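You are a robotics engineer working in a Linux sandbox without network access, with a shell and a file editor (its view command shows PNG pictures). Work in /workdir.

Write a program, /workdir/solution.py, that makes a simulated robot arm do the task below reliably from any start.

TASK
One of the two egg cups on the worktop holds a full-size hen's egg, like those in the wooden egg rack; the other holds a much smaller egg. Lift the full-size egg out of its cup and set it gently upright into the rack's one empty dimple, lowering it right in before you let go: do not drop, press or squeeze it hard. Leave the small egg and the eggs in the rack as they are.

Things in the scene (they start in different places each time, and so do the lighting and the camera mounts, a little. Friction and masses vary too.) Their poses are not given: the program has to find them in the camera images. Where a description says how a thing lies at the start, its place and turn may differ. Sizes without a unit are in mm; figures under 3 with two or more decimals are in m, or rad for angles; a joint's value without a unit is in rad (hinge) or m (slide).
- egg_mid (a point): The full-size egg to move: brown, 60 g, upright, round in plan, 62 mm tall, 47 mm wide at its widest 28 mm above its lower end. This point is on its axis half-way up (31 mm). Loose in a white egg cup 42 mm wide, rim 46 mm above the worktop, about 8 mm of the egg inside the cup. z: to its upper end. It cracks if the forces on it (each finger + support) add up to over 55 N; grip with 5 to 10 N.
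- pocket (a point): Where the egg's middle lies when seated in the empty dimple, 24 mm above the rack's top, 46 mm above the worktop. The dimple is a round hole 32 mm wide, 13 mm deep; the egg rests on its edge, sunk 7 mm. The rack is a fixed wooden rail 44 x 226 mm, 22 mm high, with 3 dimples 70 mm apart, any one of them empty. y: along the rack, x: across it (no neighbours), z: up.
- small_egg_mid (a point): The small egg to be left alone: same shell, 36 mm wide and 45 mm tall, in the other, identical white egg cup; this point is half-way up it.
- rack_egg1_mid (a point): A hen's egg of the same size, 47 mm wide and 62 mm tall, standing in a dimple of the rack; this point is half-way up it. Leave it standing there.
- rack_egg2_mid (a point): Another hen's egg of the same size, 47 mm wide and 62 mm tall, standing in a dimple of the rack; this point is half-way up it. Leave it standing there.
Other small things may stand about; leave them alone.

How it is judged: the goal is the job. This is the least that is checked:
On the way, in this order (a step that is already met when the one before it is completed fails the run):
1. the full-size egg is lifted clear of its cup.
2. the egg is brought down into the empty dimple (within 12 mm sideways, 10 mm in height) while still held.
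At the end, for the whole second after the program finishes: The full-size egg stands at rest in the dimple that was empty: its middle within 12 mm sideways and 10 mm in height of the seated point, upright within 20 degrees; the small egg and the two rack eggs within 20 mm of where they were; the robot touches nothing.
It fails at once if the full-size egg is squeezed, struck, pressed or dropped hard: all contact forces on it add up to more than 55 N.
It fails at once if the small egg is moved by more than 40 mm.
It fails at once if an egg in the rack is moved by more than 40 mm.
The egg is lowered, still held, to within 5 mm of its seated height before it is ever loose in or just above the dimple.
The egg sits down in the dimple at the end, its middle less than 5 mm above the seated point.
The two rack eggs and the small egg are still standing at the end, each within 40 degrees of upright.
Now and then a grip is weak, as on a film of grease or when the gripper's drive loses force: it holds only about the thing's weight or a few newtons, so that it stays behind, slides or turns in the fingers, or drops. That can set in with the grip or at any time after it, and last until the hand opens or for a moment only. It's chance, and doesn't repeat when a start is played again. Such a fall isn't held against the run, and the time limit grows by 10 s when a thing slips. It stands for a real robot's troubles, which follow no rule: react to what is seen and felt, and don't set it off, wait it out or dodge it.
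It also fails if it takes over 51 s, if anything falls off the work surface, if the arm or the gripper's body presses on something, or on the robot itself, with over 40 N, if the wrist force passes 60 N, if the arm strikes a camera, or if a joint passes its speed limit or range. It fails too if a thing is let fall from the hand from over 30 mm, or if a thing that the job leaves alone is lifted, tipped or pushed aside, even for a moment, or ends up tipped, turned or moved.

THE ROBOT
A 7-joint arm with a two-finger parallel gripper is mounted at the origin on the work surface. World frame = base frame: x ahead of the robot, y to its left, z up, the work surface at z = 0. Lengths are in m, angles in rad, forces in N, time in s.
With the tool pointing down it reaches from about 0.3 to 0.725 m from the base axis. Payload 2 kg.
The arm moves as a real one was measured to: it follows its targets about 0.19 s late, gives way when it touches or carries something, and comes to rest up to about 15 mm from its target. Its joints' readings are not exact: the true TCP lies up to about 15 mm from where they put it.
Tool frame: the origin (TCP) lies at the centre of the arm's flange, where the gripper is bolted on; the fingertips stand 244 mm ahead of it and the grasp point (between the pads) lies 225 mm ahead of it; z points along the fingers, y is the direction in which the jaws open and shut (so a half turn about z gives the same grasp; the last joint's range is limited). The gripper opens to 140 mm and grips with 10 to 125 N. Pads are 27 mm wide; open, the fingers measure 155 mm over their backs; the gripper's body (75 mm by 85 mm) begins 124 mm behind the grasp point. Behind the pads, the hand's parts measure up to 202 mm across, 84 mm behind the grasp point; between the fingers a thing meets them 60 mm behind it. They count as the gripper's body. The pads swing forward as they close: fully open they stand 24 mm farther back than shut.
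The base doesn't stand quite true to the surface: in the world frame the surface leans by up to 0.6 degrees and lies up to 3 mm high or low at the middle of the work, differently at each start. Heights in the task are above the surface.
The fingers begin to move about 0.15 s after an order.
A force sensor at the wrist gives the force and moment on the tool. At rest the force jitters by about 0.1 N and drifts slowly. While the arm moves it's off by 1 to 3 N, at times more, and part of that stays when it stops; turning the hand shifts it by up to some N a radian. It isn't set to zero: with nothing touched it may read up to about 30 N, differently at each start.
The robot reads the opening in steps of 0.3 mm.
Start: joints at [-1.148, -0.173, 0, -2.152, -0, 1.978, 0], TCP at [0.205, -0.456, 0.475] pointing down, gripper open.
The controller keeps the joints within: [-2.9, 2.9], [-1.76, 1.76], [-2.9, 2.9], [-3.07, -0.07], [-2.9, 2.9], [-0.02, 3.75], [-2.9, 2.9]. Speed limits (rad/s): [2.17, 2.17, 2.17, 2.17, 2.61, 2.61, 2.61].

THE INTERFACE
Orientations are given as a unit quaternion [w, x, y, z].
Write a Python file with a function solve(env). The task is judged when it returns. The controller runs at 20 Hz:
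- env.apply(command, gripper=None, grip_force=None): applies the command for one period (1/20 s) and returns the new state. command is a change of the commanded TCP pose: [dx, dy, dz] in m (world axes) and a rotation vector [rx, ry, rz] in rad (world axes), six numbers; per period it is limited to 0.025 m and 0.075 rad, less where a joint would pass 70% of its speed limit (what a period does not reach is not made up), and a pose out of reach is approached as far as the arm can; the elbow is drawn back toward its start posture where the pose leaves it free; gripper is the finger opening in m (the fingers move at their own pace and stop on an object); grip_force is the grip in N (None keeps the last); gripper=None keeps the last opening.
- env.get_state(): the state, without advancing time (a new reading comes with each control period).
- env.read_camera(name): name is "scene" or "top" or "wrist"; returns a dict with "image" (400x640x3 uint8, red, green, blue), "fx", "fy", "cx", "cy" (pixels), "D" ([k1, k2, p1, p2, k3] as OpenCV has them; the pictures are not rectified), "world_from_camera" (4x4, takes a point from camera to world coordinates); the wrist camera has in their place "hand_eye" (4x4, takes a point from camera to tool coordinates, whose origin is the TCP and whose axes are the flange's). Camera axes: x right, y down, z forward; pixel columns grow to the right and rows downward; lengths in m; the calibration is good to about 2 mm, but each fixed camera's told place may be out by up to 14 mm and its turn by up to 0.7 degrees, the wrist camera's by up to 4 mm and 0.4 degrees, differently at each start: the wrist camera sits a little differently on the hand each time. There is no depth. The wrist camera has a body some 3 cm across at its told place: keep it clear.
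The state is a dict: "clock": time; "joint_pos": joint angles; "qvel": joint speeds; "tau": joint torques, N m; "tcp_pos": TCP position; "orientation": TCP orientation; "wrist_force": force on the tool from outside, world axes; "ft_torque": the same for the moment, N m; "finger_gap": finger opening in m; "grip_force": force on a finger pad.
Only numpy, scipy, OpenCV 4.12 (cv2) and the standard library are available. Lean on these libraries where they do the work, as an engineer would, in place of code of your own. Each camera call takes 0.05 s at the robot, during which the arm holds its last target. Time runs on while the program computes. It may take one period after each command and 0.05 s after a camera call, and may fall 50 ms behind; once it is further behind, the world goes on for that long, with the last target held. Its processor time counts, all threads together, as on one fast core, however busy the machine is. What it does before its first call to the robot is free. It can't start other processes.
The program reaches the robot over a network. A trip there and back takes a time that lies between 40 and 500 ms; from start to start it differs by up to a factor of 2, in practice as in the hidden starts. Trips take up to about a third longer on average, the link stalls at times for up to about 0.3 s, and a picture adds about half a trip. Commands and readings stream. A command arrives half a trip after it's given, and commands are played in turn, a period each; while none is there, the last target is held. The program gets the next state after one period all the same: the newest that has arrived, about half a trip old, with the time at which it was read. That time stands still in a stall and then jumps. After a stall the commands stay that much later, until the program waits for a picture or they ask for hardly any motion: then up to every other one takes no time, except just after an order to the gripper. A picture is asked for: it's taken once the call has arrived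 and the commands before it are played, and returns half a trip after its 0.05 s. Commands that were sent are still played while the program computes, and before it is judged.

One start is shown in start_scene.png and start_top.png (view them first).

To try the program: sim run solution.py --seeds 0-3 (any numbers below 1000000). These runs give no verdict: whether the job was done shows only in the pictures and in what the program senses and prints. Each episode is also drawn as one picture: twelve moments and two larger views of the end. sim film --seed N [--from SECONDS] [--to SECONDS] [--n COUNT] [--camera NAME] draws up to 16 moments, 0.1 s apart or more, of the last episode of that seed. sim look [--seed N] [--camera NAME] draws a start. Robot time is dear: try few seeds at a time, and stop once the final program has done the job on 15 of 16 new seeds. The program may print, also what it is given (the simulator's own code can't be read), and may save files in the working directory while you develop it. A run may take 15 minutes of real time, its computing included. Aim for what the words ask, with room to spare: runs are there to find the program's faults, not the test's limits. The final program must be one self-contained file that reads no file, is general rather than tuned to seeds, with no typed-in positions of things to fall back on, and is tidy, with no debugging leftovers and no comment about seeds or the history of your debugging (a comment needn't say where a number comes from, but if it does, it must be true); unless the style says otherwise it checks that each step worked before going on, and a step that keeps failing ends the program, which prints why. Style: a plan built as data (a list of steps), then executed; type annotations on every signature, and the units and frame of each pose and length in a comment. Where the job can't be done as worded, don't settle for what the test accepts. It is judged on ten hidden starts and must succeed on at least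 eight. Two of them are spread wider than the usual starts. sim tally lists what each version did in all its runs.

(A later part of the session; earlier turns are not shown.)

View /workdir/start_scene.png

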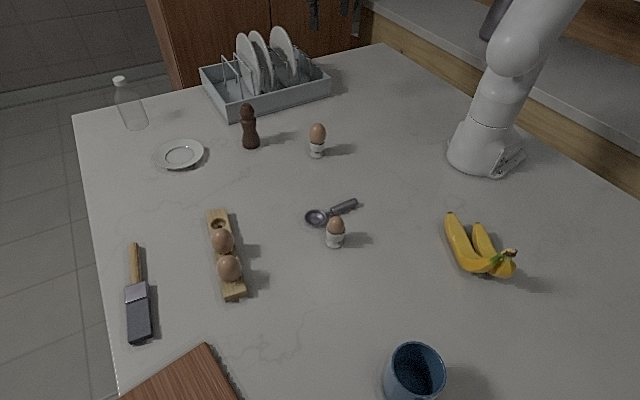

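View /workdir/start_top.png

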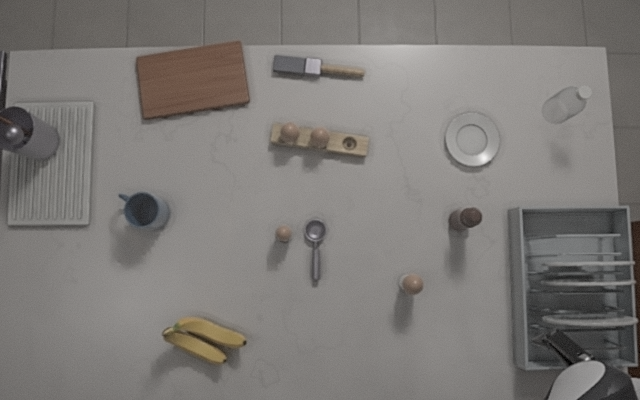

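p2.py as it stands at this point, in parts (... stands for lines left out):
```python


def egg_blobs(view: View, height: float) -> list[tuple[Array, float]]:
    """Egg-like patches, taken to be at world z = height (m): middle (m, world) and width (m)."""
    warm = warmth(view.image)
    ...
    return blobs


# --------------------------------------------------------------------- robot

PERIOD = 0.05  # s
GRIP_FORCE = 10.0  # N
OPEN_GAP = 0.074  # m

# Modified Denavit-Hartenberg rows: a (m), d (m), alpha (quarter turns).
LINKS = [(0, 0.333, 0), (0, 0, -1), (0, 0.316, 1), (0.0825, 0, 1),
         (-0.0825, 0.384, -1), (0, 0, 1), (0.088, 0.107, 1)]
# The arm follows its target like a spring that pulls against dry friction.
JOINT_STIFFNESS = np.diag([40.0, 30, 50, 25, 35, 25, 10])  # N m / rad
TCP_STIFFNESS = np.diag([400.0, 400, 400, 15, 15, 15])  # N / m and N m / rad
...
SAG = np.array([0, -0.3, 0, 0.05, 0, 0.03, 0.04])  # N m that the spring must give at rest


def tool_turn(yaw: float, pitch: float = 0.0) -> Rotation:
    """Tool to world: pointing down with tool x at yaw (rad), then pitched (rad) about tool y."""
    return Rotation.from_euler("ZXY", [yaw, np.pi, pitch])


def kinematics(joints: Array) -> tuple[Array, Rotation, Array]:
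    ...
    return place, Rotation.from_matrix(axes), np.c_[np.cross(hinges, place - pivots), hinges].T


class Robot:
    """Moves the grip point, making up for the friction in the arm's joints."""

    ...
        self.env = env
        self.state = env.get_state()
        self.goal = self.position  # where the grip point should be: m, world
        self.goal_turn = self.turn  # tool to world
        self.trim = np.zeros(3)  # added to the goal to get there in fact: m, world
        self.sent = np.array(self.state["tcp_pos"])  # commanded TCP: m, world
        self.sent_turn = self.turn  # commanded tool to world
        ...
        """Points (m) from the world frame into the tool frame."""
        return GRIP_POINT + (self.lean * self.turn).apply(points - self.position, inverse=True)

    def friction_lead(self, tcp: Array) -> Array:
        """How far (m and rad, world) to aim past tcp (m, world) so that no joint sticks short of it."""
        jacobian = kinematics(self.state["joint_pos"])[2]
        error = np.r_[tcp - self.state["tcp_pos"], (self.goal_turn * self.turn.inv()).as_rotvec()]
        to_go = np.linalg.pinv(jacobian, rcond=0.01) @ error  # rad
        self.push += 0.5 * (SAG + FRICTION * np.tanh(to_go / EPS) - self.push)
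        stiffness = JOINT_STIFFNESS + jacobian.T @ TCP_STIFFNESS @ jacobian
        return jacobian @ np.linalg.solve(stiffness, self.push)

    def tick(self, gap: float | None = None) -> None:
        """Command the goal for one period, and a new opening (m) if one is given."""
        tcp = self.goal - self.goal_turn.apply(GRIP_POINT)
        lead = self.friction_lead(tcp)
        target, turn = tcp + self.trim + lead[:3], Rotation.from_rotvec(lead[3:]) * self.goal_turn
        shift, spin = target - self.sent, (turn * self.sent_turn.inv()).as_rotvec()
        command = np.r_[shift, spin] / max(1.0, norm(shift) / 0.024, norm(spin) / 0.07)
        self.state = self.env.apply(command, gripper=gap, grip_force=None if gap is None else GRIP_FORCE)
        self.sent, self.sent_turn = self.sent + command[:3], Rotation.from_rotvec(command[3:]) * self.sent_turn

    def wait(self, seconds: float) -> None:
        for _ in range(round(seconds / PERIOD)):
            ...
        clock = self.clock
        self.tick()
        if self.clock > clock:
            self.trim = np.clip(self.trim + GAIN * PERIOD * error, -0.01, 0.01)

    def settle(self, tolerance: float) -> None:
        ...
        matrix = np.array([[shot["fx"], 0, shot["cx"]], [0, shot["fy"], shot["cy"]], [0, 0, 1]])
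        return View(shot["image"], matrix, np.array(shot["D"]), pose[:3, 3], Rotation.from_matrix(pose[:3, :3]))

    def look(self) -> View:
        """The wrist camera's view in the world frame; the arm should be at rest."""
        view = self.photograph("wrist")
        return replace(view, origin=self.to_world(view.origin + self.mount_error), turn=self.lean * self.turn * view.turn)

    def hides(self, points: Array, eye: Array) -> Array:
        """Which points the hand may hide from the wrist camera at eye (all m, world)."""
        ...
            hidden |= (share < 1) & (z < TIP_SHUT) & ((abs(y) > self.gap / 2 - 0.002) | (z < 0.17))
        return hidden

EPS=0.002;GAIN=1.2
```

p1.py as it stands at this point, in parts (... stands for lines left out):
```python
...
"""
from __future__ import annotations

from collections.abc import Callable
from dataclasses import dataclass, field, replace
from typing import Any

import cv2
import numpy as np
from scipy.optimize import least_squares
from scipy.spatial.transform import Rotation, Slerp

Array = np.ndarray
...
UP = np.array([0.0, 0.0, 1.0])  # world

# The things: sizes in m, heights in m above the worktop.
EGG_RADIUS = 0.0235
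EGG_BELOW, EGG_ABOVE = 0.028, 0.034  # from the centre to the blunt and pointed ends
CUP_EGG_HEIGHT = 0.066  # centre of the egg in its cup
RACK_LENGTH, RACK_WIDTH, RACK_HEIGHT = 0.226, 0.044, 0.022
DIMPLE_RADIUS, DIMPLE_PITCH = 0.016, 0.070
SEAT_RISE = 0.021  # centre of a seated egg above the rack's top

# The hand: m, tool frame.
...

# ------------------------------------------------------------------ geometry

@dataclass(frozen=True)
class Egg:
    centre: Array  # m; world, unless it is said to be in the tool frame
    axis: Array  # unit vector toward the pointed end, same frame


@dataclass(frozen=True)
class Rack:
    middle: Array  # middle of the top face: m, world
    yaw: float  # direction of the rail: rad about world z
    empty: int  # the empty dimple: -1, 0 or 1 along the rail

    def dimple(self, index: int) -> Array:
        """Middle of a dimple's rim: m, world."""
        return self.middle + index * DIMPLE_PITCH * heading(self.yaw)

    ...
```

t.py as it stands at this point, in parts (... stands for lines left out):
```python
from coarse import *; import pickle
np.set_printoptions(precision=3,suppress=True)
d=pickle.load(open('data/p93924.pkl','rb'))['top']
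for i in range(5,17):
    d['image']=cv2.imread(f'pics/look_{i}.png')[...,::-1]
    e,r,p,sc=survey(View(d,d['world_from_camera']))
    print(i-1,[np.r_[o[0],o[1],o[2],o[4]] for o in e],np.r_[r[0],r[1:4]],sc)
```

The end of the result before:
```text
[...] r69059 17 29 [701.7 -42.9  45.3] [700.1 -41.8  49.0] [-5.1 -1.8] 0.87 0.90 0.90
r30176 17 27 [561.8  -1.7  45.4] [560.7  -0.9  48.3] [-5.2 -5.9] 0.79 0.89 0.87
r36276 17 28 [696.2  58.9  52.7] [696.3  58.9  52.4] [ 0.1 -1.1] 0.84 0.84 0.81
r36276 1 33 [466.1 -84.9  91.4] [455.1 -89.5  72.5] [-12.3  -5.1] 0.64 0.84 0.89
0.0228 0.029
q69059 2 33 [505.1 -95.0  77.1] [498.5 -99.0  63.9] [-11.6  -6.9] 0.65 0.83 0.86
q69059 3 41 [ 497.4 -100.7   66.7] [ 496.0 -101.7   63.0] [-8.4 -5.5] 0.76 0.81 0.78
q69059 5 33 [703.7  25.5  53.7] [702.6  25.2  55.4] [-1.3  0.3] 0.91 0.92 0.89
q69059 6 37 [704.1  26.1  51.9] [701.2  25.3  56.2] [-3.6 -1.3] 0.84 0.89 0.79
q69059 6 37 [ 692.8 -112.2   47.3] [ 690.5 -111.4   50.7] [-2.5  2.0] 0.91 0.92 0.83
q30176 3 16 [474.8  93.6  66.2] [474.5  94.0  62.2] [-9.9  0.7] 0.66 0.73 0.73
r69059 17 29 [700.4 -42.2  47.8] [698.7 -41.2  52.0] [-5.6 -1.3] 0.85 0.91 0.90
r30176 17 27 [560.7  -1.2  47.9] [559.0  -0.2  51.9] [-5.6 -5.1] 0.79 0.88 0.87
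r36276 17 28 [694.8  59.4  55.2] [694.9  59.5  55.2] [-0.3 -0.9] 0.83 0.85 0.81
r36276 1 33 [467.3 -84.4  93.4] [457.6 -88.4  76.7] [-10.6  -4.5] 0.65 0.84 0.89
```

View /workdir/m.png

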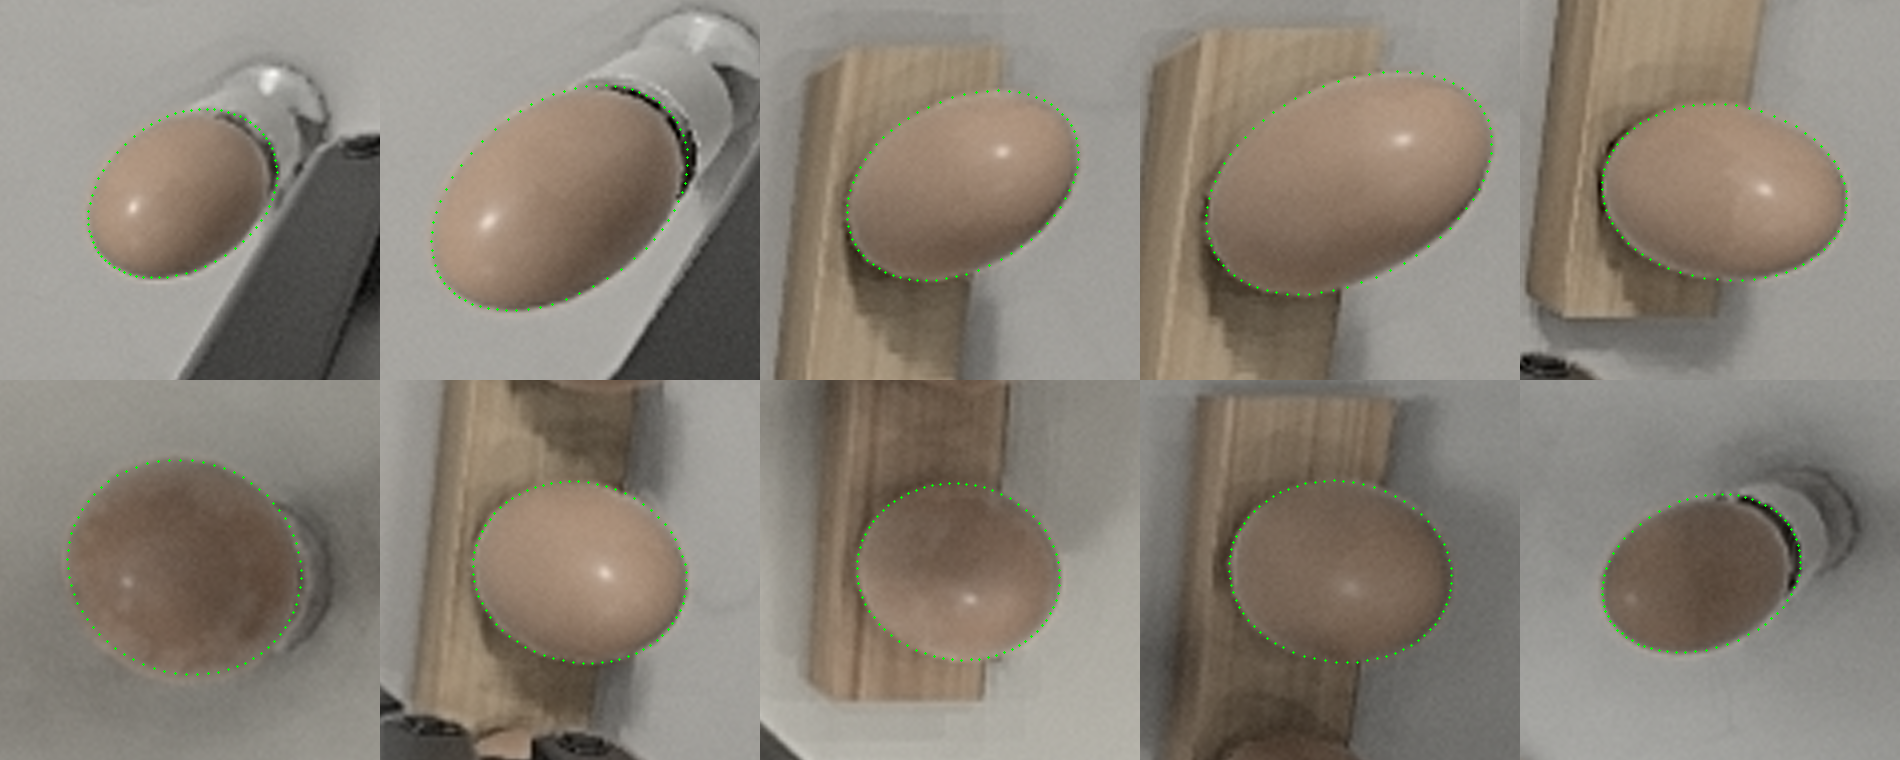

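```bash
cd /workdir; python3 - <<'E'
s=open('p1.py').read()+open('p2.py').read()
def rep(a,b):
    global s
    assert s.count(a)==1,(a,s.count(a)); s=s.replace(a,b)
rep("\nEPS=0.002;GAIN=1.2\n","")
rep("to_go / EPS","to_go / 0.003"); rep("GAIN * PERIOD","1.4 * PERIOD")
rep("from scipy.spatial.transform import Rotation, Slerp","from scipy.spatial.distance import cdist\nfrom scipy.spatial.transform import Rotation")
rep("dataclass, field, replace","dataclass, replace")
rep("from collections.abc","from collections import Counter\nfrom collections.abc")
rep("EGG_RADIUS = 0.0235\n","EGG_RADIUS = 0.0231  # as its outline shows in the pictures\n")
rep("DIMPLE_RADIUS, DIMPLE_PITCH = 0.016, 0.070\n","DIMPLE_RADIUS = 0.0167  # as its rim shows in the pictures\nDIMPLE_PITCH = 0.070\n")
rep("CUP_EGG_HEIGHT = 0.066","CUP_HEIGHT = 0.046\nCUP_EGG_HEIGHT = 0.066")
rep("above the rack's top\n","above the rack's top\nLOW_TOP, EGG_TOP, TALL_TOP = 0.025, 0.080, 0.150  # allowed for flat things, standing eggs, tall things\n")
rep("GRIP_FORCE = 10.0  # N\nOPEN_GAP = 0.074  # m\n","GRIP_FORCE = 10.0  # N, the gripper's least\nOPEN_GAP, SHUT_GAP = 0.074, 0.036  # m: the openings ordered around the egg and to grip it\nHOLDING_GAP = 0.042  # m: jaws closer than this have lost the egg\n")
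rep("# The arm follows","""JOINT_LOW = np.array([-2.9, -1.76, -2.9, -3.07, -2.9, -0.02, -2.9])  # rad
JOINT_HIGH = np.array([2.9, 1.76, 2.9, -0.07, 2.9, 3.75, 2.9])  # rad
# The arm follows""")
a=s.index('def egg_blobs'); b=s.index('# --------------------------------------------------------------------- robot')
s=s[:a]+'''def egg_blobs(view: View, height: float) -> list[Blob]:
    """Patches of an egg's colour and size, taken to lie at world z = height (m)."""
    warm = warmth(view.image)
    grey = cv2.cvtColor(view.image, cv2.COLOR_RGB2GRAY)
    mask = cv2.morphologyEx((warm > WARM).astype(np.uint8), cv2.MORPH_OPEN, np.ones((3, 3), np.uint8))
    blobs = []
    for contour in cv2.findContours(mask, cv2.RETR_EXTERNAL, cv2.CHAIN_APPROX_NONE)[0]:
        if len(contour) < 20:
            continue
        rim = view.on_plane(contour, height)[:, :2].astype(np.float32)
        middle, (width, length), degrees = cv2.fitEllipse(rim)
        middle = np.array([*middle, height])
        length *= unit(view.origin - middle)[2]  # undo the stretch of a slanting view
        x, y, w, h = cv2.boundingRect(contour)
        core = np.s_[y + h // 4:y + h - h // 4, x + w // 4:x + w - w // 4]
        surroundings = np.s_[max(y - h, 0):y + 2 * h, max(x - w, 0):x + 2 * w]
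        pale = grey[core].mean() > DARK * np.median(grey[surroundings]) and warm[core].mean() < 5 * WARM
        if pale and 0.022 < width < 0.058 and length < 1.6 * width and 0.2 < norm(middle[:2]) < 0.85:
            blobs.append(Blob(middle, width, np.radians(degrees + 90)))
    return blobs


def find_clutter(view: View) -> Array:
    """Coloured things in a view from above, as rows of x, y and a guessed top z (m, world).

    The view gives no heights, so broad dark things (a mug, a pepper mill) are taken to be tall.
    """
    grey = cv2.cvtColor(view.image, cv2.COLOR_RGB2GRAY)
    coloured = abs(warmth(view.image)) > 0.8 * WARM
    dark = coloured & (grey < DARK * cv2.medianBlur(grey, 81))
    tall = cv2.morphologyEx(dark.astype(np.uint8), cv2.MORPH_OPEN, np.ones((7, 7), np.uint8))
    tall = cv2.dilate(tall, np.ones((13, 13), np.uint8))
    rows, columns = 3 * np.array(np.nonzero(coloured[::3, ::3]))
    points = view.on_plane(np.c_[columns, rows], CUP_HEIGHT)
    points[:, 2] = np.where(tall[rows, columns], TALL_TOP, LOW_TOP)
    return points[np.linalg.norm(points[:, :2], axis=1) < 0.9]


'''+s[b:]
rep("and wood\n","and wood\nDARK = 0.58  # share of the worktop's brightness below which a thing is too dark for an egg\n")
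rep('''@dataclass(frozen=True)
class View:''','''@dataclass(frozen=True)
class Blob:
    middle: Array  # m, world
    width: float  # m
    yaw: float  # direction of its length: rad about world z


@dataclass(frozen=True)
class View:''')
rep('''def tool_turn(yaw: float, pitch: float = 0.0) -> Rotation:
    """Tool to world: pointing down with tool x at yaw (rad), then pitched (rad) about tool y."""
    return Rotation.from_euler("ZXY", [yaw, np.pi, pitch])
''','''def tool_turn(angles: Array) -> Rotation:
    """Tool to world from the hand's angles (rad): yaw of tool x about world z, pitch about tool y.

    At zero pitch the fingers point down.
    """
    return Rotation.from_euler("ZXY", [angles[0], np.pi, angles[1]])
''')
rep('''class Robot:''','''def reachable(joints: Array, path: Array) -> bool:
    """Whether the arm, from joints (rad), can follow rows of grip point (m, world) and angles (rad)."""
    for start, end in zip(path, path[1:]):
        for pose in [*np.linspace(start, end, 12), end, end]:
            turn = tool_turn(pose[3:])
            place, present, jacobian = kinematics(joints)
            error = np.r_[pose[:3] - turn.apply(GRIP_POINT) - place, (turn * present.inv()).as_rotvec()]
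            joints = joints + np.linalg.pinv(jacobian, rcond=0.015) @ error
            if np.any((joints < JOINT_LOW + 0.08) | (joints > JOINT_HIGH - 0.08)):
                return False
        if norm(error) > 0.002:
            return False
    return True


class Robot:''')
rep('''        self.goal_turn = self.turn  # tool to world
''','''        x, y, _ = self.turn.apply([1.0, 0.0, 0.0])
        self.angles = np.array([np.arctan2(y, x), 0.0])  # the hand's wanted yaw and pitch: rad
        self.relaxed = False  # friction is left to keep the arm still
        self.holding = False  # the egg should be between the fingers
''')
rep('''    def friction_lead(self, tcp: Array) -> Array:
        """How far (m and rad, world) to aim past tcp (m, world) so that no joint sticks short of it."""''','''    def friction_lead(self, tcp: Array, turn: Rotation) -> Array:
        """How far (m and rad, world) to aim past a TCP pose (m, world) so that no joint sticks short."""''')
rep("(self.goal_turn * self.turn.inv()).as_rotvec()]","(turn * self.turn.inv()).as_rotvec()]")
rep("to_go = np.linalg.pinv","to_go = 0.0 if self.relaxed else np.linalg.pinv")
rep('''        tcp = self.goal - self.goal_turn.apply(GRIP_POINT)
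        lead = self.friction_lead(tcp)
''','''        turn = tool_turn(self.angles)
        tcp = self.goal - turn.apply(GRIP_POINT)
        lead = self.friction_lead(tcp, turn)
''')
rep("from_rotvec(lead[3:]) * self.goal_turn","from_rotvec(lead[3:]) * turn")
rep('''        self.sent, self.sent_turn = self.sent + command[:3], Rotation.from_rotvec(command[3:]) * self.sent_turn
''','''        self.sent = self.sent + command[:3]
        self.sent_turn = Rotation.from_rotvec(command[3:]) * self.sent_turn
        if self.holding and self.gap < HOLDING_GAP:
            self.holding = False
            raise StepFailed("the egg slipped out of the fingers")
''')
a=s.index('    def move('); b=s.index('    def rest(')
s=s[:a]+'''    def move(self, goal: Array, angles: Array | None = None, pace: float = 1.0) -> None:
        """Go smoothly and straight to goal (m, world) and hand angles (rad); pace scales the speed."""
        angles = self.angles if angles is None else angles
        start, start_angles = self.goal, self.angles
        way, swing = norm(goal - start), angles - start_angles
        flange_way = way + GRIP_POINT[2] * abs(swing[1])
        seconds = max(flange_way / 0.23, norm(swing) / 0.7, 2.8 * np.sqrt(way) / pace, 0.2)
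        for t in np.linspace(0, 1, round(seconds / PERIOD) + 1)[1:]:
            share = t**3 * (10 - 15 * t + 6 * t**2)
            self.goal, self.angles = start + share * (goal - start), start_angles + share * swing
            self.relaxed = False
            self.tick()

    def relax(self) -> None:
        """Stay where the hand now is and stop pushing, so that the jaws can work without it moving."""
        self.goal, self.trim, self.relaxed = self.position, np.zeros(3), True

'''+s[b:]
s+='''

# ----------------------------------------------------------------------- job

@dataclass(frozen=True)
class Grasp:
    pick: Array  # the hand's yaw and pitch at the egg: rad
    place: Array  # the hand's yaw and pitch at the dimple: rad
    hold: Array  # where the egg's centre goes in the hand: m, tool


class Job:
    """What is known so far; the steps fill it in."""

    first_views: dict[str, View]  # of the fixed cameras, before anything moved
    rack: Rack
    clutter: Array  # things to keep clear of: rows of x, y and top z (m, world)
    source: Egg  # the egg as it last stood, outside the hand (world)
    grasp: Grasp
    held: Egg  # the egg in the hand (tool frame)

    def __init__(self, env: Any) -> None:
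        self.robot = Robot(env)
        self.home = self.robot.goal  # grip point at the start: m, world

    @property
    def worktop(self) -> float:
        """The worktop's level at the rack: m, world z."""
        return self.rack.middle[2] - RACK_HEIGHT

    def keep_clear(self, centre: Array, top: float) -> None:
        """Note an egg-wide thing at centre (m, world) that reaches up to world z = top (m)."""
        ring = centre + EGG_RADIUS * heading(np.linspace(0, 2 * np.pi, 16))
        ring[:, 2] = top
        self.clutter = np.vstack([self.clutter, ring])

    def travel(self, goal: Array, angles: Array) -> None:
        """Go to goal (m, world) and hand angles (rad), passing over whatever stands on the way."""
        robot = self.robot
        near = cdist(np.linspace(robot.goal, goal, 30)[:, :2], self.clutter[:, :2]).min(axis=0) < 0.06
        safe = self.clutter[near, 2].max(initial=EGG_TOP) + (0.050 if robot.holding else 0.035)
        pace = 0.7 if robot.holding else 1.0
        if norm((goal - robot.goal)[:2]) > 0.015 or abs(angles[0] - robot.angles[0]) > 0.2:
            if robot.goal[2] < safe - 0.005:
                robot.move(np.r_[robot.goal[:2], safe], pace=pace)
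            robot.move(np.r_[goal[:2], max(safe, goal[2])], angles, pace)
            if goal[2] >= safe:
                return
            robot.wait(0.2)
        robot.move(goal, angles, pace)

    def grip_goal(self, centre: Array, angles: Array) -> Array:
        """The grip point that puts the held egg at centre (both m, world) with hand angles (rad)."""
        return centre - tool_turn(angles).apply(self.held.centre - GRIP_POINT)


def clearance(job: Job, angles: Array) -> float:
    """Room (m) between the clutter and the hand, open around the egg at angles (rad)."""
    profile = [(0.044, 0.240), (0.046, 0.215), (0.050, 0.190), (0.075, 0.165), (0.080, 0.140),
               (0.030, 0.165), (0.0, 0.150), (0.060, 0.100), (0.0, 0.100)]  # y, z: m, tool
    hand = np.array([(x, side * y, z) for y, z in profile for side in (-1, 1) for x in (-0.015, 0, 0.015)])
    hand = job.source.centre + tool_turn(angles).apply(hand - GRIP_POINT)
    return float(np.maximum(cdist(hand[:, :2], job.clutter[:, :2]), hand[:, 2:] - job.clutter[:, 2]).min())


def choose_grasp(job: Job) -> Grasp:
    """A grasp with room and within reach that ends with the egg upright and the jaws across the rack.

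    A leaning or lying egg is righted by pitching the hand, partly at each end of the carry.
    """
    robot, egg, rack = job.robot, job.source, job.rack
    tilt = float(np.arccos(egg.axis[2]))
    if tilt < 0.05:
        picks = [(rack.yaw + turn, 0.0, 0.0) for turn in np.radians(np.arange(-45, 91, 15))]
    else:
        toward = np.arctan2(egg.axis[1], egg.axis[0])
        picks = [(toward + halves * np.pi, tilt * (-1)**halves, share)
                 for halves in range(-2, 3) for share in (0.5, 0.4, 0.6, 0.7)]
    hold = GRIP_POINT + [0, 0, 0.004 * np.sin(tilt)]  # pitched fingertips reach lower
    grasps = [Grasp(np.array([yaw, -share * lean]), np.array([place_yaw, (1 - share) * lean]), hold)
              for yaw, lean, share in picks for place_yaw in (rack.yaw, rack.yaw + np.pi) if abs(yaw) < 3.4]

    def effort(grasp: Grasp) -> float:
        return norm(grasp.pick - robot.angles) + norm(grasp.place - grasp.pick) + 2 * grasp.place[1]**2

    rooms = [min(clearance(job, grasp.pick), 0.015) for grasp in grasps]
    for room, grasp in sorted(zip(rooms, grasps), key=lambda pair: 0.002 * effort(pair[1]) - pair[0]):
        path = np.array([np.r_[robot.goal, robot.angles], np.r_[egg.centre, grasp.pick],
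                         np.r_[rack.seat(), grasp.place]])
        if room > 0.004 and reachable(robot.state["joint_pos"], path):
            return grasp
    raise StepFailed("there is no grasp of the egg with room and within reach")


def sight_egg(view: View, egg: Egg, trust: float) -> Egg:
    """Measure an egg near where it is expected (world).

    Its apparent size gives its height, which replaces the expected one by the share trust.
    """
    seen, _ = fit_egg(view, egg)
    seen, match = fit_egg(view, seen)
    shell = sample(warmth(view.image), view.project(egg_outline(seen, view.origin)[0] / 2 + seen.centre / 2)[None])
    print("DBG sight",match,(seen.centre-egg.centre)*1e3,egg.centre*1e3)
    if match < 0.45 or norm(seen.centre - egg.centre) > 0.028 or np.median(shell) < WARM:
        raise StepFailed("no full-size egg is where one was expected")
    height = egg.centre[2] + trust * (seen.centre[2] - egg.centre[2])
    return Egg(view.on_plane(view.project(seen.centre), height)[0], egg.axis)


def sight_held_egg(job: Job, view: View, way: Array) -> float:
    """Update the held egg from a view; returns how far (m) it has shifted along way (tool frame)."""
    robot = job.robot
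    expected = Egg(robot.to_world(job.held.centre), robot.turn.apply(job.held.axis))
    camera = robot.to_tool(view.origin)
    ray = robot.to_tool(sight_egg(view, expected, 1.0).centre) - camera
    shift = np.linalg.lstsq(np.c_[way, -ray], camera - job.held.centre, rcond=None)[0][0]
    job.held = replace(job.held, centre=job.held.centre + shift * way)
    print("DBG held",shift*1e3,job.held.centre*1e3,robot.state['grip_force'])
    return float(shift)


def sight_lying_egg(job: Job, near: Array) -> Egg:
    """Measure an egg that lies on the worktop near a point (m, world), once it has stopped rolling."""
    for _ in range(12):
        view = job.robot.look()
        blobs = [blob for blob in egg_blobs(view, job.worktop + EGG_RADIUS) if norm(blob.middle - near) < 0.07]
        if not blobs:
            raise StepFailed("the fallen egg is not where it was seen")
        blob = min(blobs, key=lambda blob: norm(blob.middle - near))
        if norm(blob.middle - near) < 0.0007:
            axes = [heading(blob.yaw), -heading(blob.yaw)]
            fits = [fit_egg(view, Egg(blob.middle - (EGG_ABOVE - EGG_BELOW) / 2 * axis, axis), 0.05)
                    for axis in axes]
            print("DBG lying",fits)
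            egg = max(fits, key=lambda fit: fit[1])[0]
            return Egg(view.on_plane(view.project(egg.centre), blob.middle[2])[0], egg.axis)
        near = blob.middle
    raise StepFailed("the fallen egg keeps rolling")


def stray_egg(job: Job) -> Array | None:
    """Where (m, world) a fixed camera shows an egg on the worktop that was not there at first."""
    for name, first in job.first_views.items():
        before = egg_blobs(first, EGG_RADIUS)
        for blob in egg_blobs(job.robot.photograph(name), EGG_RADIUS):
            if blob.width > 0.033 and all(norm(blob.middle - old.middle) > 0.012 for old in before):
                return blob.middle
    return None


def touch_down(job: Job, centre: Array) -> None:
    """Creep down until the held egg is felt to rest, its centre at about centre (m, world)."""
    robot = job.robot
    level = job.grip_goal(centre, robot.angles)[2]
    forces = []  # upward: N
    while robot.position[2] > level - 0.006 and robot.goal[2] > level - 0.018:
        robot.goal = robot.goal - 0.009 * PERIOD * UP
        robot.correct((robot.goal - robot.position) * [1, 1, 0])
        forces.append(robot.state["wrist_force"][2])
        support = min(forces[-2:]) - np.median(forces[:8])
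        if robot.position[2] > level + 0.004:
            if support > 4.0:
                raise StepFailed("the egg met something above its seat")
        elif support > 1.6:
            print("DBG touch",(robot.position-job.grip_goal(centre, robot.angles))*1e3,support)
            return
    robot.relax()
    robot.rest()
    # A weak grip passes on no force: the support shows by pushing the egg up between the fingers.
    if sight_held_egg(job, robot.look(), robot.turn.apply(UP, inverse=True)) < 0.002:
        raise StepFailed("the egg was not felt or seen to touch down")


# --------------------------------------------------------------------- steps

def survey(job: Job) -> None:
    """Find the rack, the eggs in their cups and the clutter from above."""
    job.robot.tick(gap=OPEN_GAP)
    job.first_views = {name: job.robot.photograph(name) for name in ("top", "scene")}
    top = job.first_views["top"]
    below = top.on_plane(top.matrix[:2, 2], RACK_HEIGHT)[0]
    job.rack = find_rack(top, below, 0.55, 0.005, np.radians(np.arange(-140.0, 40.0, 5.0)))
    eggs = sorted(egg_blobs(top, CUP_EGG_HEIGHT), key=lambda blob: abs(blob.width - 2 * EGG_RADIUS))
    print("DBG",eggs)
    if not eggs or eggs[0].width < 0.035:
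        raise StepFailed("no full-size egg is in view")
    job.source = Egg(eggs[0].middle, UP)
    clutter = find_clutter(top)
    job.clutter = clutter[np.linalg.norm((clutter - job.source.centre)[:, :2], axis=1) > 0.038]
    for other in eggs[1:]:
        job.keep_clear(other.middle, EGG_TOP)


def calibrate_wrist(job: Job) -> None:
    """Go over the rack and find the wrist camera's true place from the fingertips."""
    robot, rack = job.robot, job.rack
    robot.move(rack.middle + 0.04 * heading(rack.yaw) + 0.19 * UP, np.array([rack.yaw, 0.0]))
    robot.rest()
    view = robot.photograph("wrist")
    points, normals = fingertip_outline(robot.gap)
    error, match = fit_outline(view, lambda shift: (points - shift, normals), np.full(3, 0.003), reach=9.0)
    print("DBG mount",error*1e3,match)
    if match < 0.55 or norm(error) > 0.012:
        raise StepFailed("the fingertips are not clear in the wrist picture")
    robot.mount_error = error


def measure_rack(job: Job) -> None:
    """Measure the rack from high up and from close by; its drift between the two is the hand's lean."""
    robot, rough = job.robot, job.rack
    spread = np.array([0.01, 0.01, 0.01, 0.05])
    robot.lean = Rotation.identity()
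    high = robot.look()
    rack = find_rack(high, rough.middle, 0.18, 0.002, rough.yaw + np.radians(np.arange(-6, 6.1, 1.5)))
    far, far_match = fit_rack(high, rack, spread, lambda points: robot.hides(points, high.origin))
    if far_match < 0.35:
        raise StepFailed("the rack is not clear in the wrist picture")
    job.travel(far.seat() + 0.075 * UP, np.array([far.yaw, 0.0]))
    robot.rest()
    shot = robot.photograph("wrist")
    low = robot.in_world(shot)
    near, _ = fit_rack(low, far, spread, lambda points: robot.hides(points, low.origin))
    drift = near.seat() - high.on_plane(high.project(far.seat()), near.seat()[2])[0]
    robot.lean = Rotation.from_rotvec(np.clip(np.cross(drift, UP) / (high.origin - low.origin)[2], -0.04, 0.04))
    low = robot.in_world(shot)
    near, match = fit_rack(low, near, spread, lambda points: robot.hides(points, low.origin))
    print("DBG rack",far_match,match,far.seat()*1e3,near.seat()*1e3,near.empty,rough.empty,robot.lean.as_rotvec()*57.3)
    if match < 0.35:
        raise StepFailed("the empty dimple is not clear in the wrist picture")
    job.rack = near
    top_error = (near.middle - rough.middle) * [1, 1, 0]
    job.clutter = job.clutter + top_error
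    job.source = Egg(job.source.centre + top_error + job.worktop * UP, UP)
    for index in {-1, 0, 1} - {near.empty}:
        job.keep_clear(near.seat(index), EGG_TOP)


def measure_egg(job: Job) -> None:
    """Look at the egg in its cup from just above, and make sure of its size."""
    robot, rough = job.robot, job.source.centre
    job.travel(rough + 0.08 * UP, robot.angles)
    robot.rest()
    view = robot.look()
    nearby = [blob.middle for blob in egg_blobs(view, rough[2]) if norm(blob.middle - rough) < 0.04]
    job.source = sight_egg(view, Egg(nearby[0] if nearby else rough, UP), 0.0)


def straddle(job: Job) -> None:
    """Bring the open fingers around the egg, measuring it once more from close by."""
    robot = job.robot
    job.grasp = choose_grasp(job)
    print("DBG",job.grasp)
    turn = tool_turn(job.grasp.pick)

    def short_of_egg(distance: float) -> Array:
        return job.source.centre - turn.apply(job.grasp.hold - GRIP_POINT + [0, 0, distance])

    if norm(job.grasp.pick - robot.angles) > 0.1 or norm((short_of_egg(0.07) - robot.goal)[:2]) > 0.006:
        job.travel(short_of_egg(0.07), job.grasp.pick)
    robot.move(short_of_egg(0.012), job.grasp.pick, 0.8)
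    robot.rest()
    job.source = sight_egg(robot.look(), job.source, 0.7)
    robot.move(short_of_egg(0.0), pace=0.7)
    robot.settle(0.0009)
    print("DBG at",(robot.position-robot.goal)*1e3)


def grip(job: Job) -> None:
    """Close slowly, and check the width and force of the grip."""
    robot = job.robot
    robot.relax()
    robot.slide_jaws(SHUT_GAP, 0.04)
    for _ in range(10):
        if robot.state["grip_force"] > 0.8 * GRIP_FORCE:
            break
        robot.tick()
    if not HOLDING_GAP < robot.gap < 0.051 or robot.state["grip_force"] < 0.5 * GRIP_FORCE:
        raise StepFailed(f"a poor grip, {robot.gap * 1000:.0f} mm wide with {robot.state['grip_force']:.1f} N")
    job.held = Egg(robot.to_tool(job.source.centre) * [1, 0, 1], robot.turn.apply(job.source.axis, inverse=True))
    sight_held_egg(job, robot.look(), np.array([1.0, 0.0, 0.0]))
    robot.holding = True


def lift(job: Job) -> None:
    """Raise the egg just clear and see that it has come along."""
    robot = job.robot
    robot.move(robot.goal + 0.014 * UP, pace=0.5)
    robot.rest()
    if sight_held_egg(job, robot.look(), robot.turn.apply(-UP, inverse=True)) > 0.003:
        raise StepFailed("the egg slides in the fingers")


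def carry(job: Job) -> None:
    """Take the egg to just above the dimple; Robot.tick watches the grip on the way."""
    job.travel(job.grip_goal(job.rack.seat() + 0.020 * UP, job.grasp.place), job.grasp.place)
    job.robot.settle(0.004)


def line_up(job: Job) -> None:
    """Measure the held egg and the rack in one picture, and centre the egg over the dimple."""
    robot = job.robot
    view = robot.look()
    sight_held_egg(job, view, robot.turn.apply(-UP, inverse=True))
    egg = robot.to_world(job.held.centre)
    rack, match = fit_rack(view, job.rack, np.array([0.002, 0.002, 0.0001, 0.002]),
                           lambda points: robot.hides(points, view.origin) | behind_egg(points, egg, view.origin))
    print("DBG lineup",match,(rack.seat()-job.rack.seat())*1e3)
    if match > 0.3 and norm(rack.seat() - job.rack.seat()) < 0.008:
        job.rack = rack
    robot.move(job.grip_goal(job.rack.seat() + 0.009 * UP, robot.angles), pace=0.7)
    robot.settle(0.0015)


def lower(job: Job) -> None:
    """Lower the egg until the dimple bears it."""
    touch_down(job, job.rack.seat())


def let_go(job: Job) -> None:
    """Open the fingers slowly, without moving the hand."""
    robot = job.robot
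    robot.holding = False
    robot.relax()
    robot.wait(0.15)
    robot.slide_jaws(OPEN_GAP, 0.045)
    if robot.gap < OPEN_GAP - 0.012:
        raise StepFailed("the fingers have not opened")


def withdraw(job: Job) -> None:
    """Rise clear of the egg."""
    job.robot.move(job.robot.goal + 0.08 * UP, pace=0.8)
    job.robot.settle(0.01)


def inspect(job: Job) -> None:
    """See from beside the rack that the egg stands upright in the dimple."""
    robot, seat = job.robot, job.rack.seat()
    along, across = heading(job.rack.yaw), heading(job.rack.yaw + np.pi / 2)
    job.travel(robot.goal - 0.13 * np.sign(across @ seat) * across, robot.angles)
    robot.rest()
    view = robot.look()
    egg = sight_egg(view, Egg(seat, UP), 0.0)
    tilt = np.arcsin(fit_egg(view, egg, 0.3)[0].axis @ along)  # the way it can turn between the pads
    print("DBG inspect",(egg.centre-seat)*1e3,tilt*57.3)
    job.source = Egg(seat, np.sin(tilt) * along + np.cos(tilt) * UP)
    if norm(egg.centre - seat) > 0.010 or abs(tilt) > np.radians(15):
        raise StepFailed(f"the egg is {norm(egg.centre - seat) * 1000:.0f} mm off its seat "
                         f"and leans {abs(np.degrees(tilt)):.0f} degrees")


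# ------------------------------------------------------------------ remedies

def pause(job: Job) -> None:
    """Let the arm and the readings catch up."""
    job.robot.rest()


def find_egg_again(job: Job) -> None:
    """Open, rise and find the egg: where it was taken from, in the dimple, or on the worktop."""
    robot = job.robot
    robot.rest()
    if robot.gap < OPEN_GAP - 0.005:
        let_go(job)
    spots = [spot for spot in (job.source, Egg(job.rack.seat(), UP))
             if spot.axis[2] > 0.5 and norm((spot.centre - robot.goal)[:2]) < 0.04]
    robot.move(np.r_[robot.goal[:2], max(robot.goal[2], EGG_TOP + 0.06)])
    level = np.array([robot.angles[0], 0.0])
    for spot in spots[:1]:
        job.travel(spot.centre + 0.08 * UP, level)
        robot.rest()
        try:
            job.source = sight_egg(robot.look(), spot, 0.0)
            return
        except StepFailed:
            print("The egg is not below the hand; searching the worktop.")
    place = stray_egg(job)
    if place is None:
        job.travel((robot.goal + 2 * job.home) / 3, level)  # out of the cameras' way
        place = stray_egg(job)
    if place is None or not 0.28 < norm(place[:2]) < 0.75:
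        raise StepFailed("the egg is not to be seen lying free within reach")
    job.travel(place + 0.05 * heading(level[0]) + 0.10 * UP, level)
    robot.rest()
    job.source = sight_lying_egg(job, place)


def put_back(job: Job) -> None:
    """Set a badly held egg down where it came from, to grip it afresh."""
    if job.robot.holding:
        try:
            touch_down(job, job.source.centre)
        finally:
            job.robot.holding = False
    find_egg_again(job)


def back_up(job: Job) -> None:
    """Raise the held egg off whatever it met."""
    job.robot.move(job.robot.position + 0.012 * UP, pace=0.5)


# ---------------------------------------------------------------------- plan

@dataclass(frozen=True)
class Retry:
    remedy: Callable[[Job], None]  # done first
    resume: Callable[[Job], None]  # the step from which the plan then goes on


@dataclass(frozen=True)
class Step:
    action: Callable[[Job], None]  # checks its own result and raises StepFailed
    retry: Retry  # after a failure with the hand empty
    retry_holding: Retry | None = None  # after a failure with the egg still held
    retry_before: float = np.inf  # s: no retry is begun later than this


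REGRASP = Retry(find_egg_again, straddle)
PLAN = [
    Step(survey, Retry(pause, survey)),
    Step(calibrate_wrist, Retry(pause, calibrate_wrist)),
    Step(measure_rack, Retry(pause, calibrate_wrist)),
    Step(measure_egg, Retry(pause, measure_egg)),
    Step(straddle, REGRASP),
    Step(grip, REGRASP),
    Step(lift, REGRASP, Retry(put_back, straddle)),
    Step(carry, REGRASP, Retry(back_up, carry)),
    Step(line_up, REGRASP, Retry(back_up, carry)),
    Step(lower, REGRASP, Retry(back_up, carry)),
    Step(let_go, Retry(pause, let_go)),
    Step(withdraw, Retry(pause, inspect)),
    Step(inspect, Retry(pause, straddle), retry_before=33.0),
]
ATTEMPTS = 3  # of each step or remedy


def execute(plan: list[Step], job: Job) -> None:
    """Do the steps in turn, retrying as they say; one that keeps failing ends the run."""
    actions = [step.action for step in plan]
    failures: Counter[str] = Counter()
    index, remedy = 0, None
    while index < len(plan):
        step = plan[index]
        action = remedy or step.action
        try:
            print(f"DBG == {job.robot.clock:.1f}",action.__name__)
            action(job)
        except StepFailed as failure:
            name = action.__name__
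            failures[name] += 1
            print(f"{job.robot.clock:.1f} s: {name} failed: {failure}.")
            if failures[name] == ATTEMPTS or job.robot.clock > step.retry_before:
                print(f"Giving up, with no tries or time left: {failure}.")
                return
            if remedy is None:
                retry = step.retry_holding if job.robot.holding else step.retry
                index, remedy = actions.index(retry.resume), retry.remedy
        else:
            index, remedy = index if remedy else index + 1, None
    print(f"{job.robot.clock:.1f} s: the egg stands in the rack.")


def solve(env: Any) -> None:
    cv2.setNumThreads(1)
    np.set_printoptions(precision=2,suppress=True,linewidth=200) # DBG
    execute(PLAN, Job(env))
'''
rep('''    def look(self) -> View:
        """The wrist camera's view in the world frame; the arm should be at rest."""
        view = self.photograph("wrist")
        return replace(view, origin=self.to_world(view.origin + self.mount_error), turn=self.lean * self.turn * view.turn)
''','''    def in_world(self, view: View) -> View:
        """A wrist view, taken at the present pose, moved from the tool frame to the world frame."""
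        origin = self.to_world(view.origin + self.mount_error)
        return replace(view, origin=origin, turn=self.lean * self.turn * view.turn)

    def look(self) -> View:
        """The wrist camera's view in the world frame; the arm should be at rest."""
        return self.in_world(self.photograph("wrist"))
''')
open('src.py','w').write(s)
E
cat > mk.sh <<'E'
cat src.py rec.py > dev.py; grep -v DBG src.py > solution.py
E
sh mk.sh; cat > t7.py <<'E'
from src import *; import pickle
np.set_printoptions(precision=3,suppress=True)
s=pickle.load(open('data/p93924.pkl','rb'))['top']; T=s['world_from_camera']
for i in range(5,17):
    v=View(np.ascontiguousarray(cv2.imread(f'pics/look_{i}.png')[...,::-1]),np.array([[s['fx'],0,s['cx']],[0,s['fy'],s['cy']],[0,0,1]]),s['D'],T[:3,3].copy(),Rotation.from_matrix(T[:3,:3]))
    c=find_clutter(v); t=c[c[:,2]>.1]; g=cv2.cvtColor(v.image,cv2.COLOR_RGB2GRAY); ra=cv2.blur(g,(9,9))/cv2.medianBlur(g,51)
    import src; src.DARK=0; B=egg_blobs(v,.066); src.DARK=.58
    print(i-1,[np.r_[b.middle[:2],b.width,sample(ra,v.project(b.middle)[None])[0]] for b in B],len(c),np.unique(t[:,:2].round(1),axis=0).tolist())
E
python3 t7.py; sim run dev.py --seeds 7-9
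```

```text
4 [array([ 0.446, -0.367,  0.038,  0.43 ]), array([0.452, 0.104, 0.04 , 0.77 ]), array([ 0.475, -0.117,  0.029,  0.732])] 1659 [[0.3, -0.2], [0.3, -0.1], [0.4, -0.4], [0.4, -0.3], [0.5, -0.4], [0.5, -0.3], [0.5, 0.4], [0.5, 0.5], [0.6, 0.4]]
5 [array([0.481, 0.153, 0.031, 0.802]), array([ 0.502, -0.088,  0.041,  0.899])] 1600 [[0.3, -0.2], [0.3, 0.3], [0.5, -0.4], [0.5, -0.3], [0.5, 0.3], [0.5, 0.4], [0.6, -0.4], [0.6, -0.3], [0.6, 0.3], [0.6, 0.4]]
6 [array([0.407, 0.195, 0.032, 0.792]), array([ 0.434, -0.077,  0.041,  0.779]), array([ 0.486, -0.405,  0.031,  0.59 ])] 1612 [[0.5, -0.4], [0.5, 0.4], [0.5, 0.5], [0.6, 0.4], [0.6, 0.5]]
7 [array([ 0.432, -0.233,  0.033,  0.783]), array([0.505, 0.219, 0.041, 0.748])] 1471 [[0.3, -0.2], [0.5, -0.5], [0.5, -0.4], [0.6, -0.1], [0.6, 0.3], [0.6, 0.4]]
8 [array([ 0.437, -0.256,  0.039,  0.744]), array([0.51 , 0.159, 0.031, 0.832])] 1598 [[0.5, -0.4], [0.5, -0.3], [0.5, 0.3], [0.5, 0.4], [0.6, 0.3], [0.6, 0.4]]
9 [array([ 0.469, -0.081,  0.03 ,  0.86 ]), array([0.535, 0.111, 0.041, 0.836])] 1481 [[0.1, -0.8], [0.1, -0.7], [0.5, -0.4], [0.5, 0.3], [0.5, 0.4], [0.5, 0.5], [0.6, 0.4]]
10 [array([0.434, 0.15 , 0.03 , 0.825]), array([ 0.544, -0.209,  0.042,  0.875])] 1498 [[0.5, -0.5], [0.5, -0.4], [0.5, 0.3], [0.5, 0.4]]
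11 [array([0.387, 0.201, 0.041, 0.911]), array([ 0.454, -0.145,  0.03 ,  0.769]), array([ 0.48 , -0.381,  0.037,  0.438])] 1032 [[0.5, -0.4], [0.5, 0.3], [0.5, 0.4], [0.6, 0.3], [0.6, 0.4]]
12 [array([ 0.485, -0.059,  0.031,  0.755]), array([ 0.525, -0.346,  0.034,  0.299]), array([0.6  , 0.097, 0.04 , 0.819])] 1320 [[0.3, -0.2], [0.5, -0.4], [0.5, -0.3], [0.5, 0.4], [0.5, 0.5], [0.6, 0.4], [0.7, 0.0], [0.7, 0.1], [0.7, 0.2]]
13 [array([ 0.198, -0.732,  0.022,  0.447]), array([0.457, 0.112, 0.028, 0.791]), array([ 0.49 , -0.165,  0.039,  0.908])] 1300 [[0.5, -0.5], [0.5, -0.4], [0.5, 0.4], [0.6, 0.3], [0.6, 0.4]]
14 [array([ 0.445, -0.145,  0.043,  0.89 ]), array([ 0.477, -0.394,  0.038,  0.394]), array([0.492, 0.099, 0.032, 0.877])] 1502 [[0.5, -0.4], [0.5, 0.4], [0.5, 0.5], [0.6, -0.0], [0.6, 0.4], [0.6, 0.5]]
15 [array([0.446, 0.166, 0.03 , 0.827]), array([ 0.459, -0.412,  0.025,  0.747]), array([0.525, 0.04 , 0.039, 0.809])] 1438 [[0.4, -0.4], [0.5, -0.4], [0.5, 0.4]]
seed 7: ran (29.0 s, 0.53 s of it while the program computed)
  peaks (forces smoothed over 0.04 s; joint_speed as a share of its limit): {'wrist_N': 2.28, 'joint_speed': 0.48}
  printed:
    DBG == 0.0 survey
    DBG [Blob(middle=array([0.5 , 0.23, 0.07]), width=0.040313415229320526, yaw=np.float64(4.071685951649536)), Blob(middle=array([ 0.44, -0.21,  0.07]), width=0.031959738582372665, yaw=np.float64(3.417854604004727))]
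    DBG == 0.3 calibrate_wrist
    DBG mount [ 0.18 -1.05  4.8 ] 0.9353591654341576
    DBG == 4.5 measure_rack
    DBG rack 0.6966183637037647 0.7704661759971516 [653.82  66.99  43.51] [652.87  73.44  42.31] -1 -1 [ 2.01  0.29 -0.  ]
    DBG == 7.5 measure_egg
    DBG sight 0.7533220046644138 [-1.08  1.58  1.01] [509.84 232.54  65.31]
    DBG == 9.6 straddle
    DBG Grasp(pick=array([-1.67, -0.  ]), place=array([-1.67,  0.  ]), hold=array([0.  , 0.  , 0.23]))
    DBG sight 0.7763066845572739 [-0.36 -0.99  3.45] [508.77 233.89  65.31]
    DBG at [-0.25 -0.69 -0.77]
    DBG == 13.4 grip
    DBG sight 0.7620840085580245 [-0.14 -0.03  0.51] [509.64 232.45  67.7 ]
    DBG held 0.2067450970404086 [ -3.     0.   228.21] 10.289731174707413
    DBG == 15.1 lift
    DBG sight 0.8024967910002769 [-0.14  0.29  0.65] [510.74 233.05  79.81]
    DBG held 0.3151645371686395 [ -3.01   0.   228.52] 10.233284085988998
    DBG == 16.3 carry
    DBG == 20.7 line_up
    DBG sight 0.771614671056874 [-0.02  1.24  2.31] [651.86  72.59  59.04]
    DBG held 1.6035906681850354 [ -3.01  -0.   230.12] 10.229832082986832
    DBG lineup 0.8275595675984143 [-0.95  1.82 -0.  ]
    DBG == 21.8 lower
    DBG touch [-0.05 -1.21  1.32] 1.8084571204518787
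    DBG == 23.2 let_go
    DBG == 24.3 withdraw
    DBG == 25.9 inspect
    DBG sight 0.7507686859557213 [ 1.46 -1.81  1.56] [651.93  75.26  42.3 ]
    DBG inspect [ 2.2  -2.21  0.  ] 7.332331069619158
    27.6 s: the egg stands in the rack.
    key 71371
seed 8: ran (29.84 s, 0.68 s of it while the program computed)
  peaks (forces smoothed over 0.04 s; joint_speed as a share of its limit): {'wrist_N': 2.94, 'joint_speed': 0.42}
  printed:
    DBG == 0.0 survey
    DBG [Blob(middle=array([ 0.44, -0.26,  0.07]), width=0.03974400833249092, yaw=np.float64(4.650440923952248)), Blob(middle=array([0.5 , 0.16, 0.07]), width=0.030629128217697144, yaw=np.float64(2.29379682558887))]
    DBG == 0.3 calibrate_wrist
    DBG mount [-0.54 -1.21  4.42] 0.8504500928109407
    DBG == 4.7 measure_rack
    DBG rack 0.6659910083579025 0.8434839151645825 [595.45  94.73  42.52] [592.66 102.56  42.18] -1 -1 [ 2.29  0.85 -0.  ]
    DBG == 6.8 measure_egg
    DBG sight 0.8351322291917809 [ 0.38  0.47 -4.01] [ 438.64 -262.46   65.18]
    DBG == 9.5 straddle
    DBG Grasp(pick=array([-1.47, -0.  ]), place=array([-1.47,  0.  ]), hold=array([0.  , 0.  , 0.23]))
    DBG sight 0.7803184685802991 [ 1.18 -0.49  0.89] [ 438.81 -261.1    65.18]
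    DBG at [-0.21  0.11 -1.24]
    DBG == 12.1 grip
    DBG sight 0.6826347612081777 [-0.08  0.96  1.72] [ 440.13 -261.64   65.79]
    DBG held -0.4442847609003187 [  0.06   0.   227.67] 10.273813605308533
    DBG == 13.7 lift
    DBG sight 0.751907309091326 [-0.12  0.39  1.57] [ 441.97 -261.79   78.29]
    DBG held -0.25096311708880287 [  0.06  -0.   227.42] 10.208651572465897
    DBG == 15.1 carry
    DBG == 20.1 line_up
    DBG sight 0.6842622953007483 [-0.08  0.48  2.37] [591.93 101.49  58.34]
    DBG held -0.7230521729375654 [  0.06   0.   226.7 ] 10.203312635421753
    DBG lineup 0.801306819468906 [-0.07 -1.09  0.  ]
    DBG == 22.4 lower
    DBG touch [ 0.05 -0.82  0.34] 1.6849784305423334
    DBG == 24.0 let_go
    DBG == 25.1 withdraw
    DBG == 26.5 inspect
    DBG sight 0.8153156290596317 [0.01 1.02 1.91] [592.6  101.47  42.18]
    DBG inspect [1.01 0.72 0.  ] 1.9889004530868184
    28.4 s: the egg stands in the rack.
    key 73282
seed 9: ran (28.87 s, 0.6 s of it while the program computed)
  peaks (forces smoothed over 0.04 s; joint_speed as a share of its limit): {'wrist_N': 1.69, 'joint_speed': 0.43}
  printed:
    DBG == 0.0 survey
    DBG [Blob(middle=array([0.55, 0.13, 0.07]), width=0.04085775092244148, yaw=np.float64(4.51832602964727)), Blob(middle=array([ 0.49, -0.06,  0.07]), width=0.0301393810659647, yaw=np.float64(1.6912361808746976))]
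    DBG == 0.3 calibrate_wrist
    DBG mount [0.55 1.59 4.42] 0.9530651233159606
    DBG == 4.3 measure_rack
    DBG rack 0.7131540924262402 0.7249698522870871 [694.71 -15.66  42.9 ] [692.33 -10.67  41.9 ] 0 0 [ 1.58  0.74 -0.  ]
    DBG == 6.3 measure_egg
    DBG sight 0.8395131033394041 [ 0.02  0.15 -3.46] [548.65 117.06  64.9 ]
    DBG == 8.5 straddle
    DBG Grasp(pick=array([-1.47, -0.  ]), place=array([-1.47,  0.  ]), hold=array([0.  , 0.  , 0.23]))
    DBG sight 0.7620866527662782 [-0.18 -0.85  0.51] [548.42 117.96  64.9 ]
    DBG at [-0.39 -0.42 -1.06]
    DBG == 12.3 grip
    DBG sight 0.608007844783768 [-0.2   0.2   0.45] [548.19 117.05  65.25]
    DBG held -0.0770815302380388 [ -2.91  -0.   228.22] 10.344675779342651
    DBG == 13.8 lift
    DBG sight 0.6465078698435825 [-0.22 -0.17  0.06] [549.43 117.74  76.84]
    DBG held -0.2904343619144116 [ -2.91  -0.   227.93] 10.26123583316803
    DBG == 15.1 carry
    DBG == 19.4 line_up
    DBG sight 0.7418163565089235 [-0.24  0.44  1.8 ] [691.37 -11.43  58.52]
    DBG held -0.18224008598951025 [ -2.9    0.   227.75] 10.258761048316956
    DBG lineup 0.6296783111915565 [-0.34 -0.63  0.  ]
    DBG == 21.5 lower
    DBG touch [ 0.31 -0.91  0.04] 1.6621410873058213
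    DBG == 23.1 let_go
    DBG == 24.3 withdraw
    DBG == 25.7 inspect
    DBG sight 0.9106401984934998 [0.34 0.37 0.52] [691.99 -11.3   41.91]
    DBG inspect [ 0.62  0.29 -0.  ] 1.2963718084983256
    27.5 s: the egg stands in the rack.
    key 9355
seed 7 drawn, picture: /workdir/pics/film_10_7.png
seed 8 drawn, picture: /workdir/pics/film_10_8.png
seed 9 drawn, picture: /workdir/pics/film_10_9.png
3 run
```

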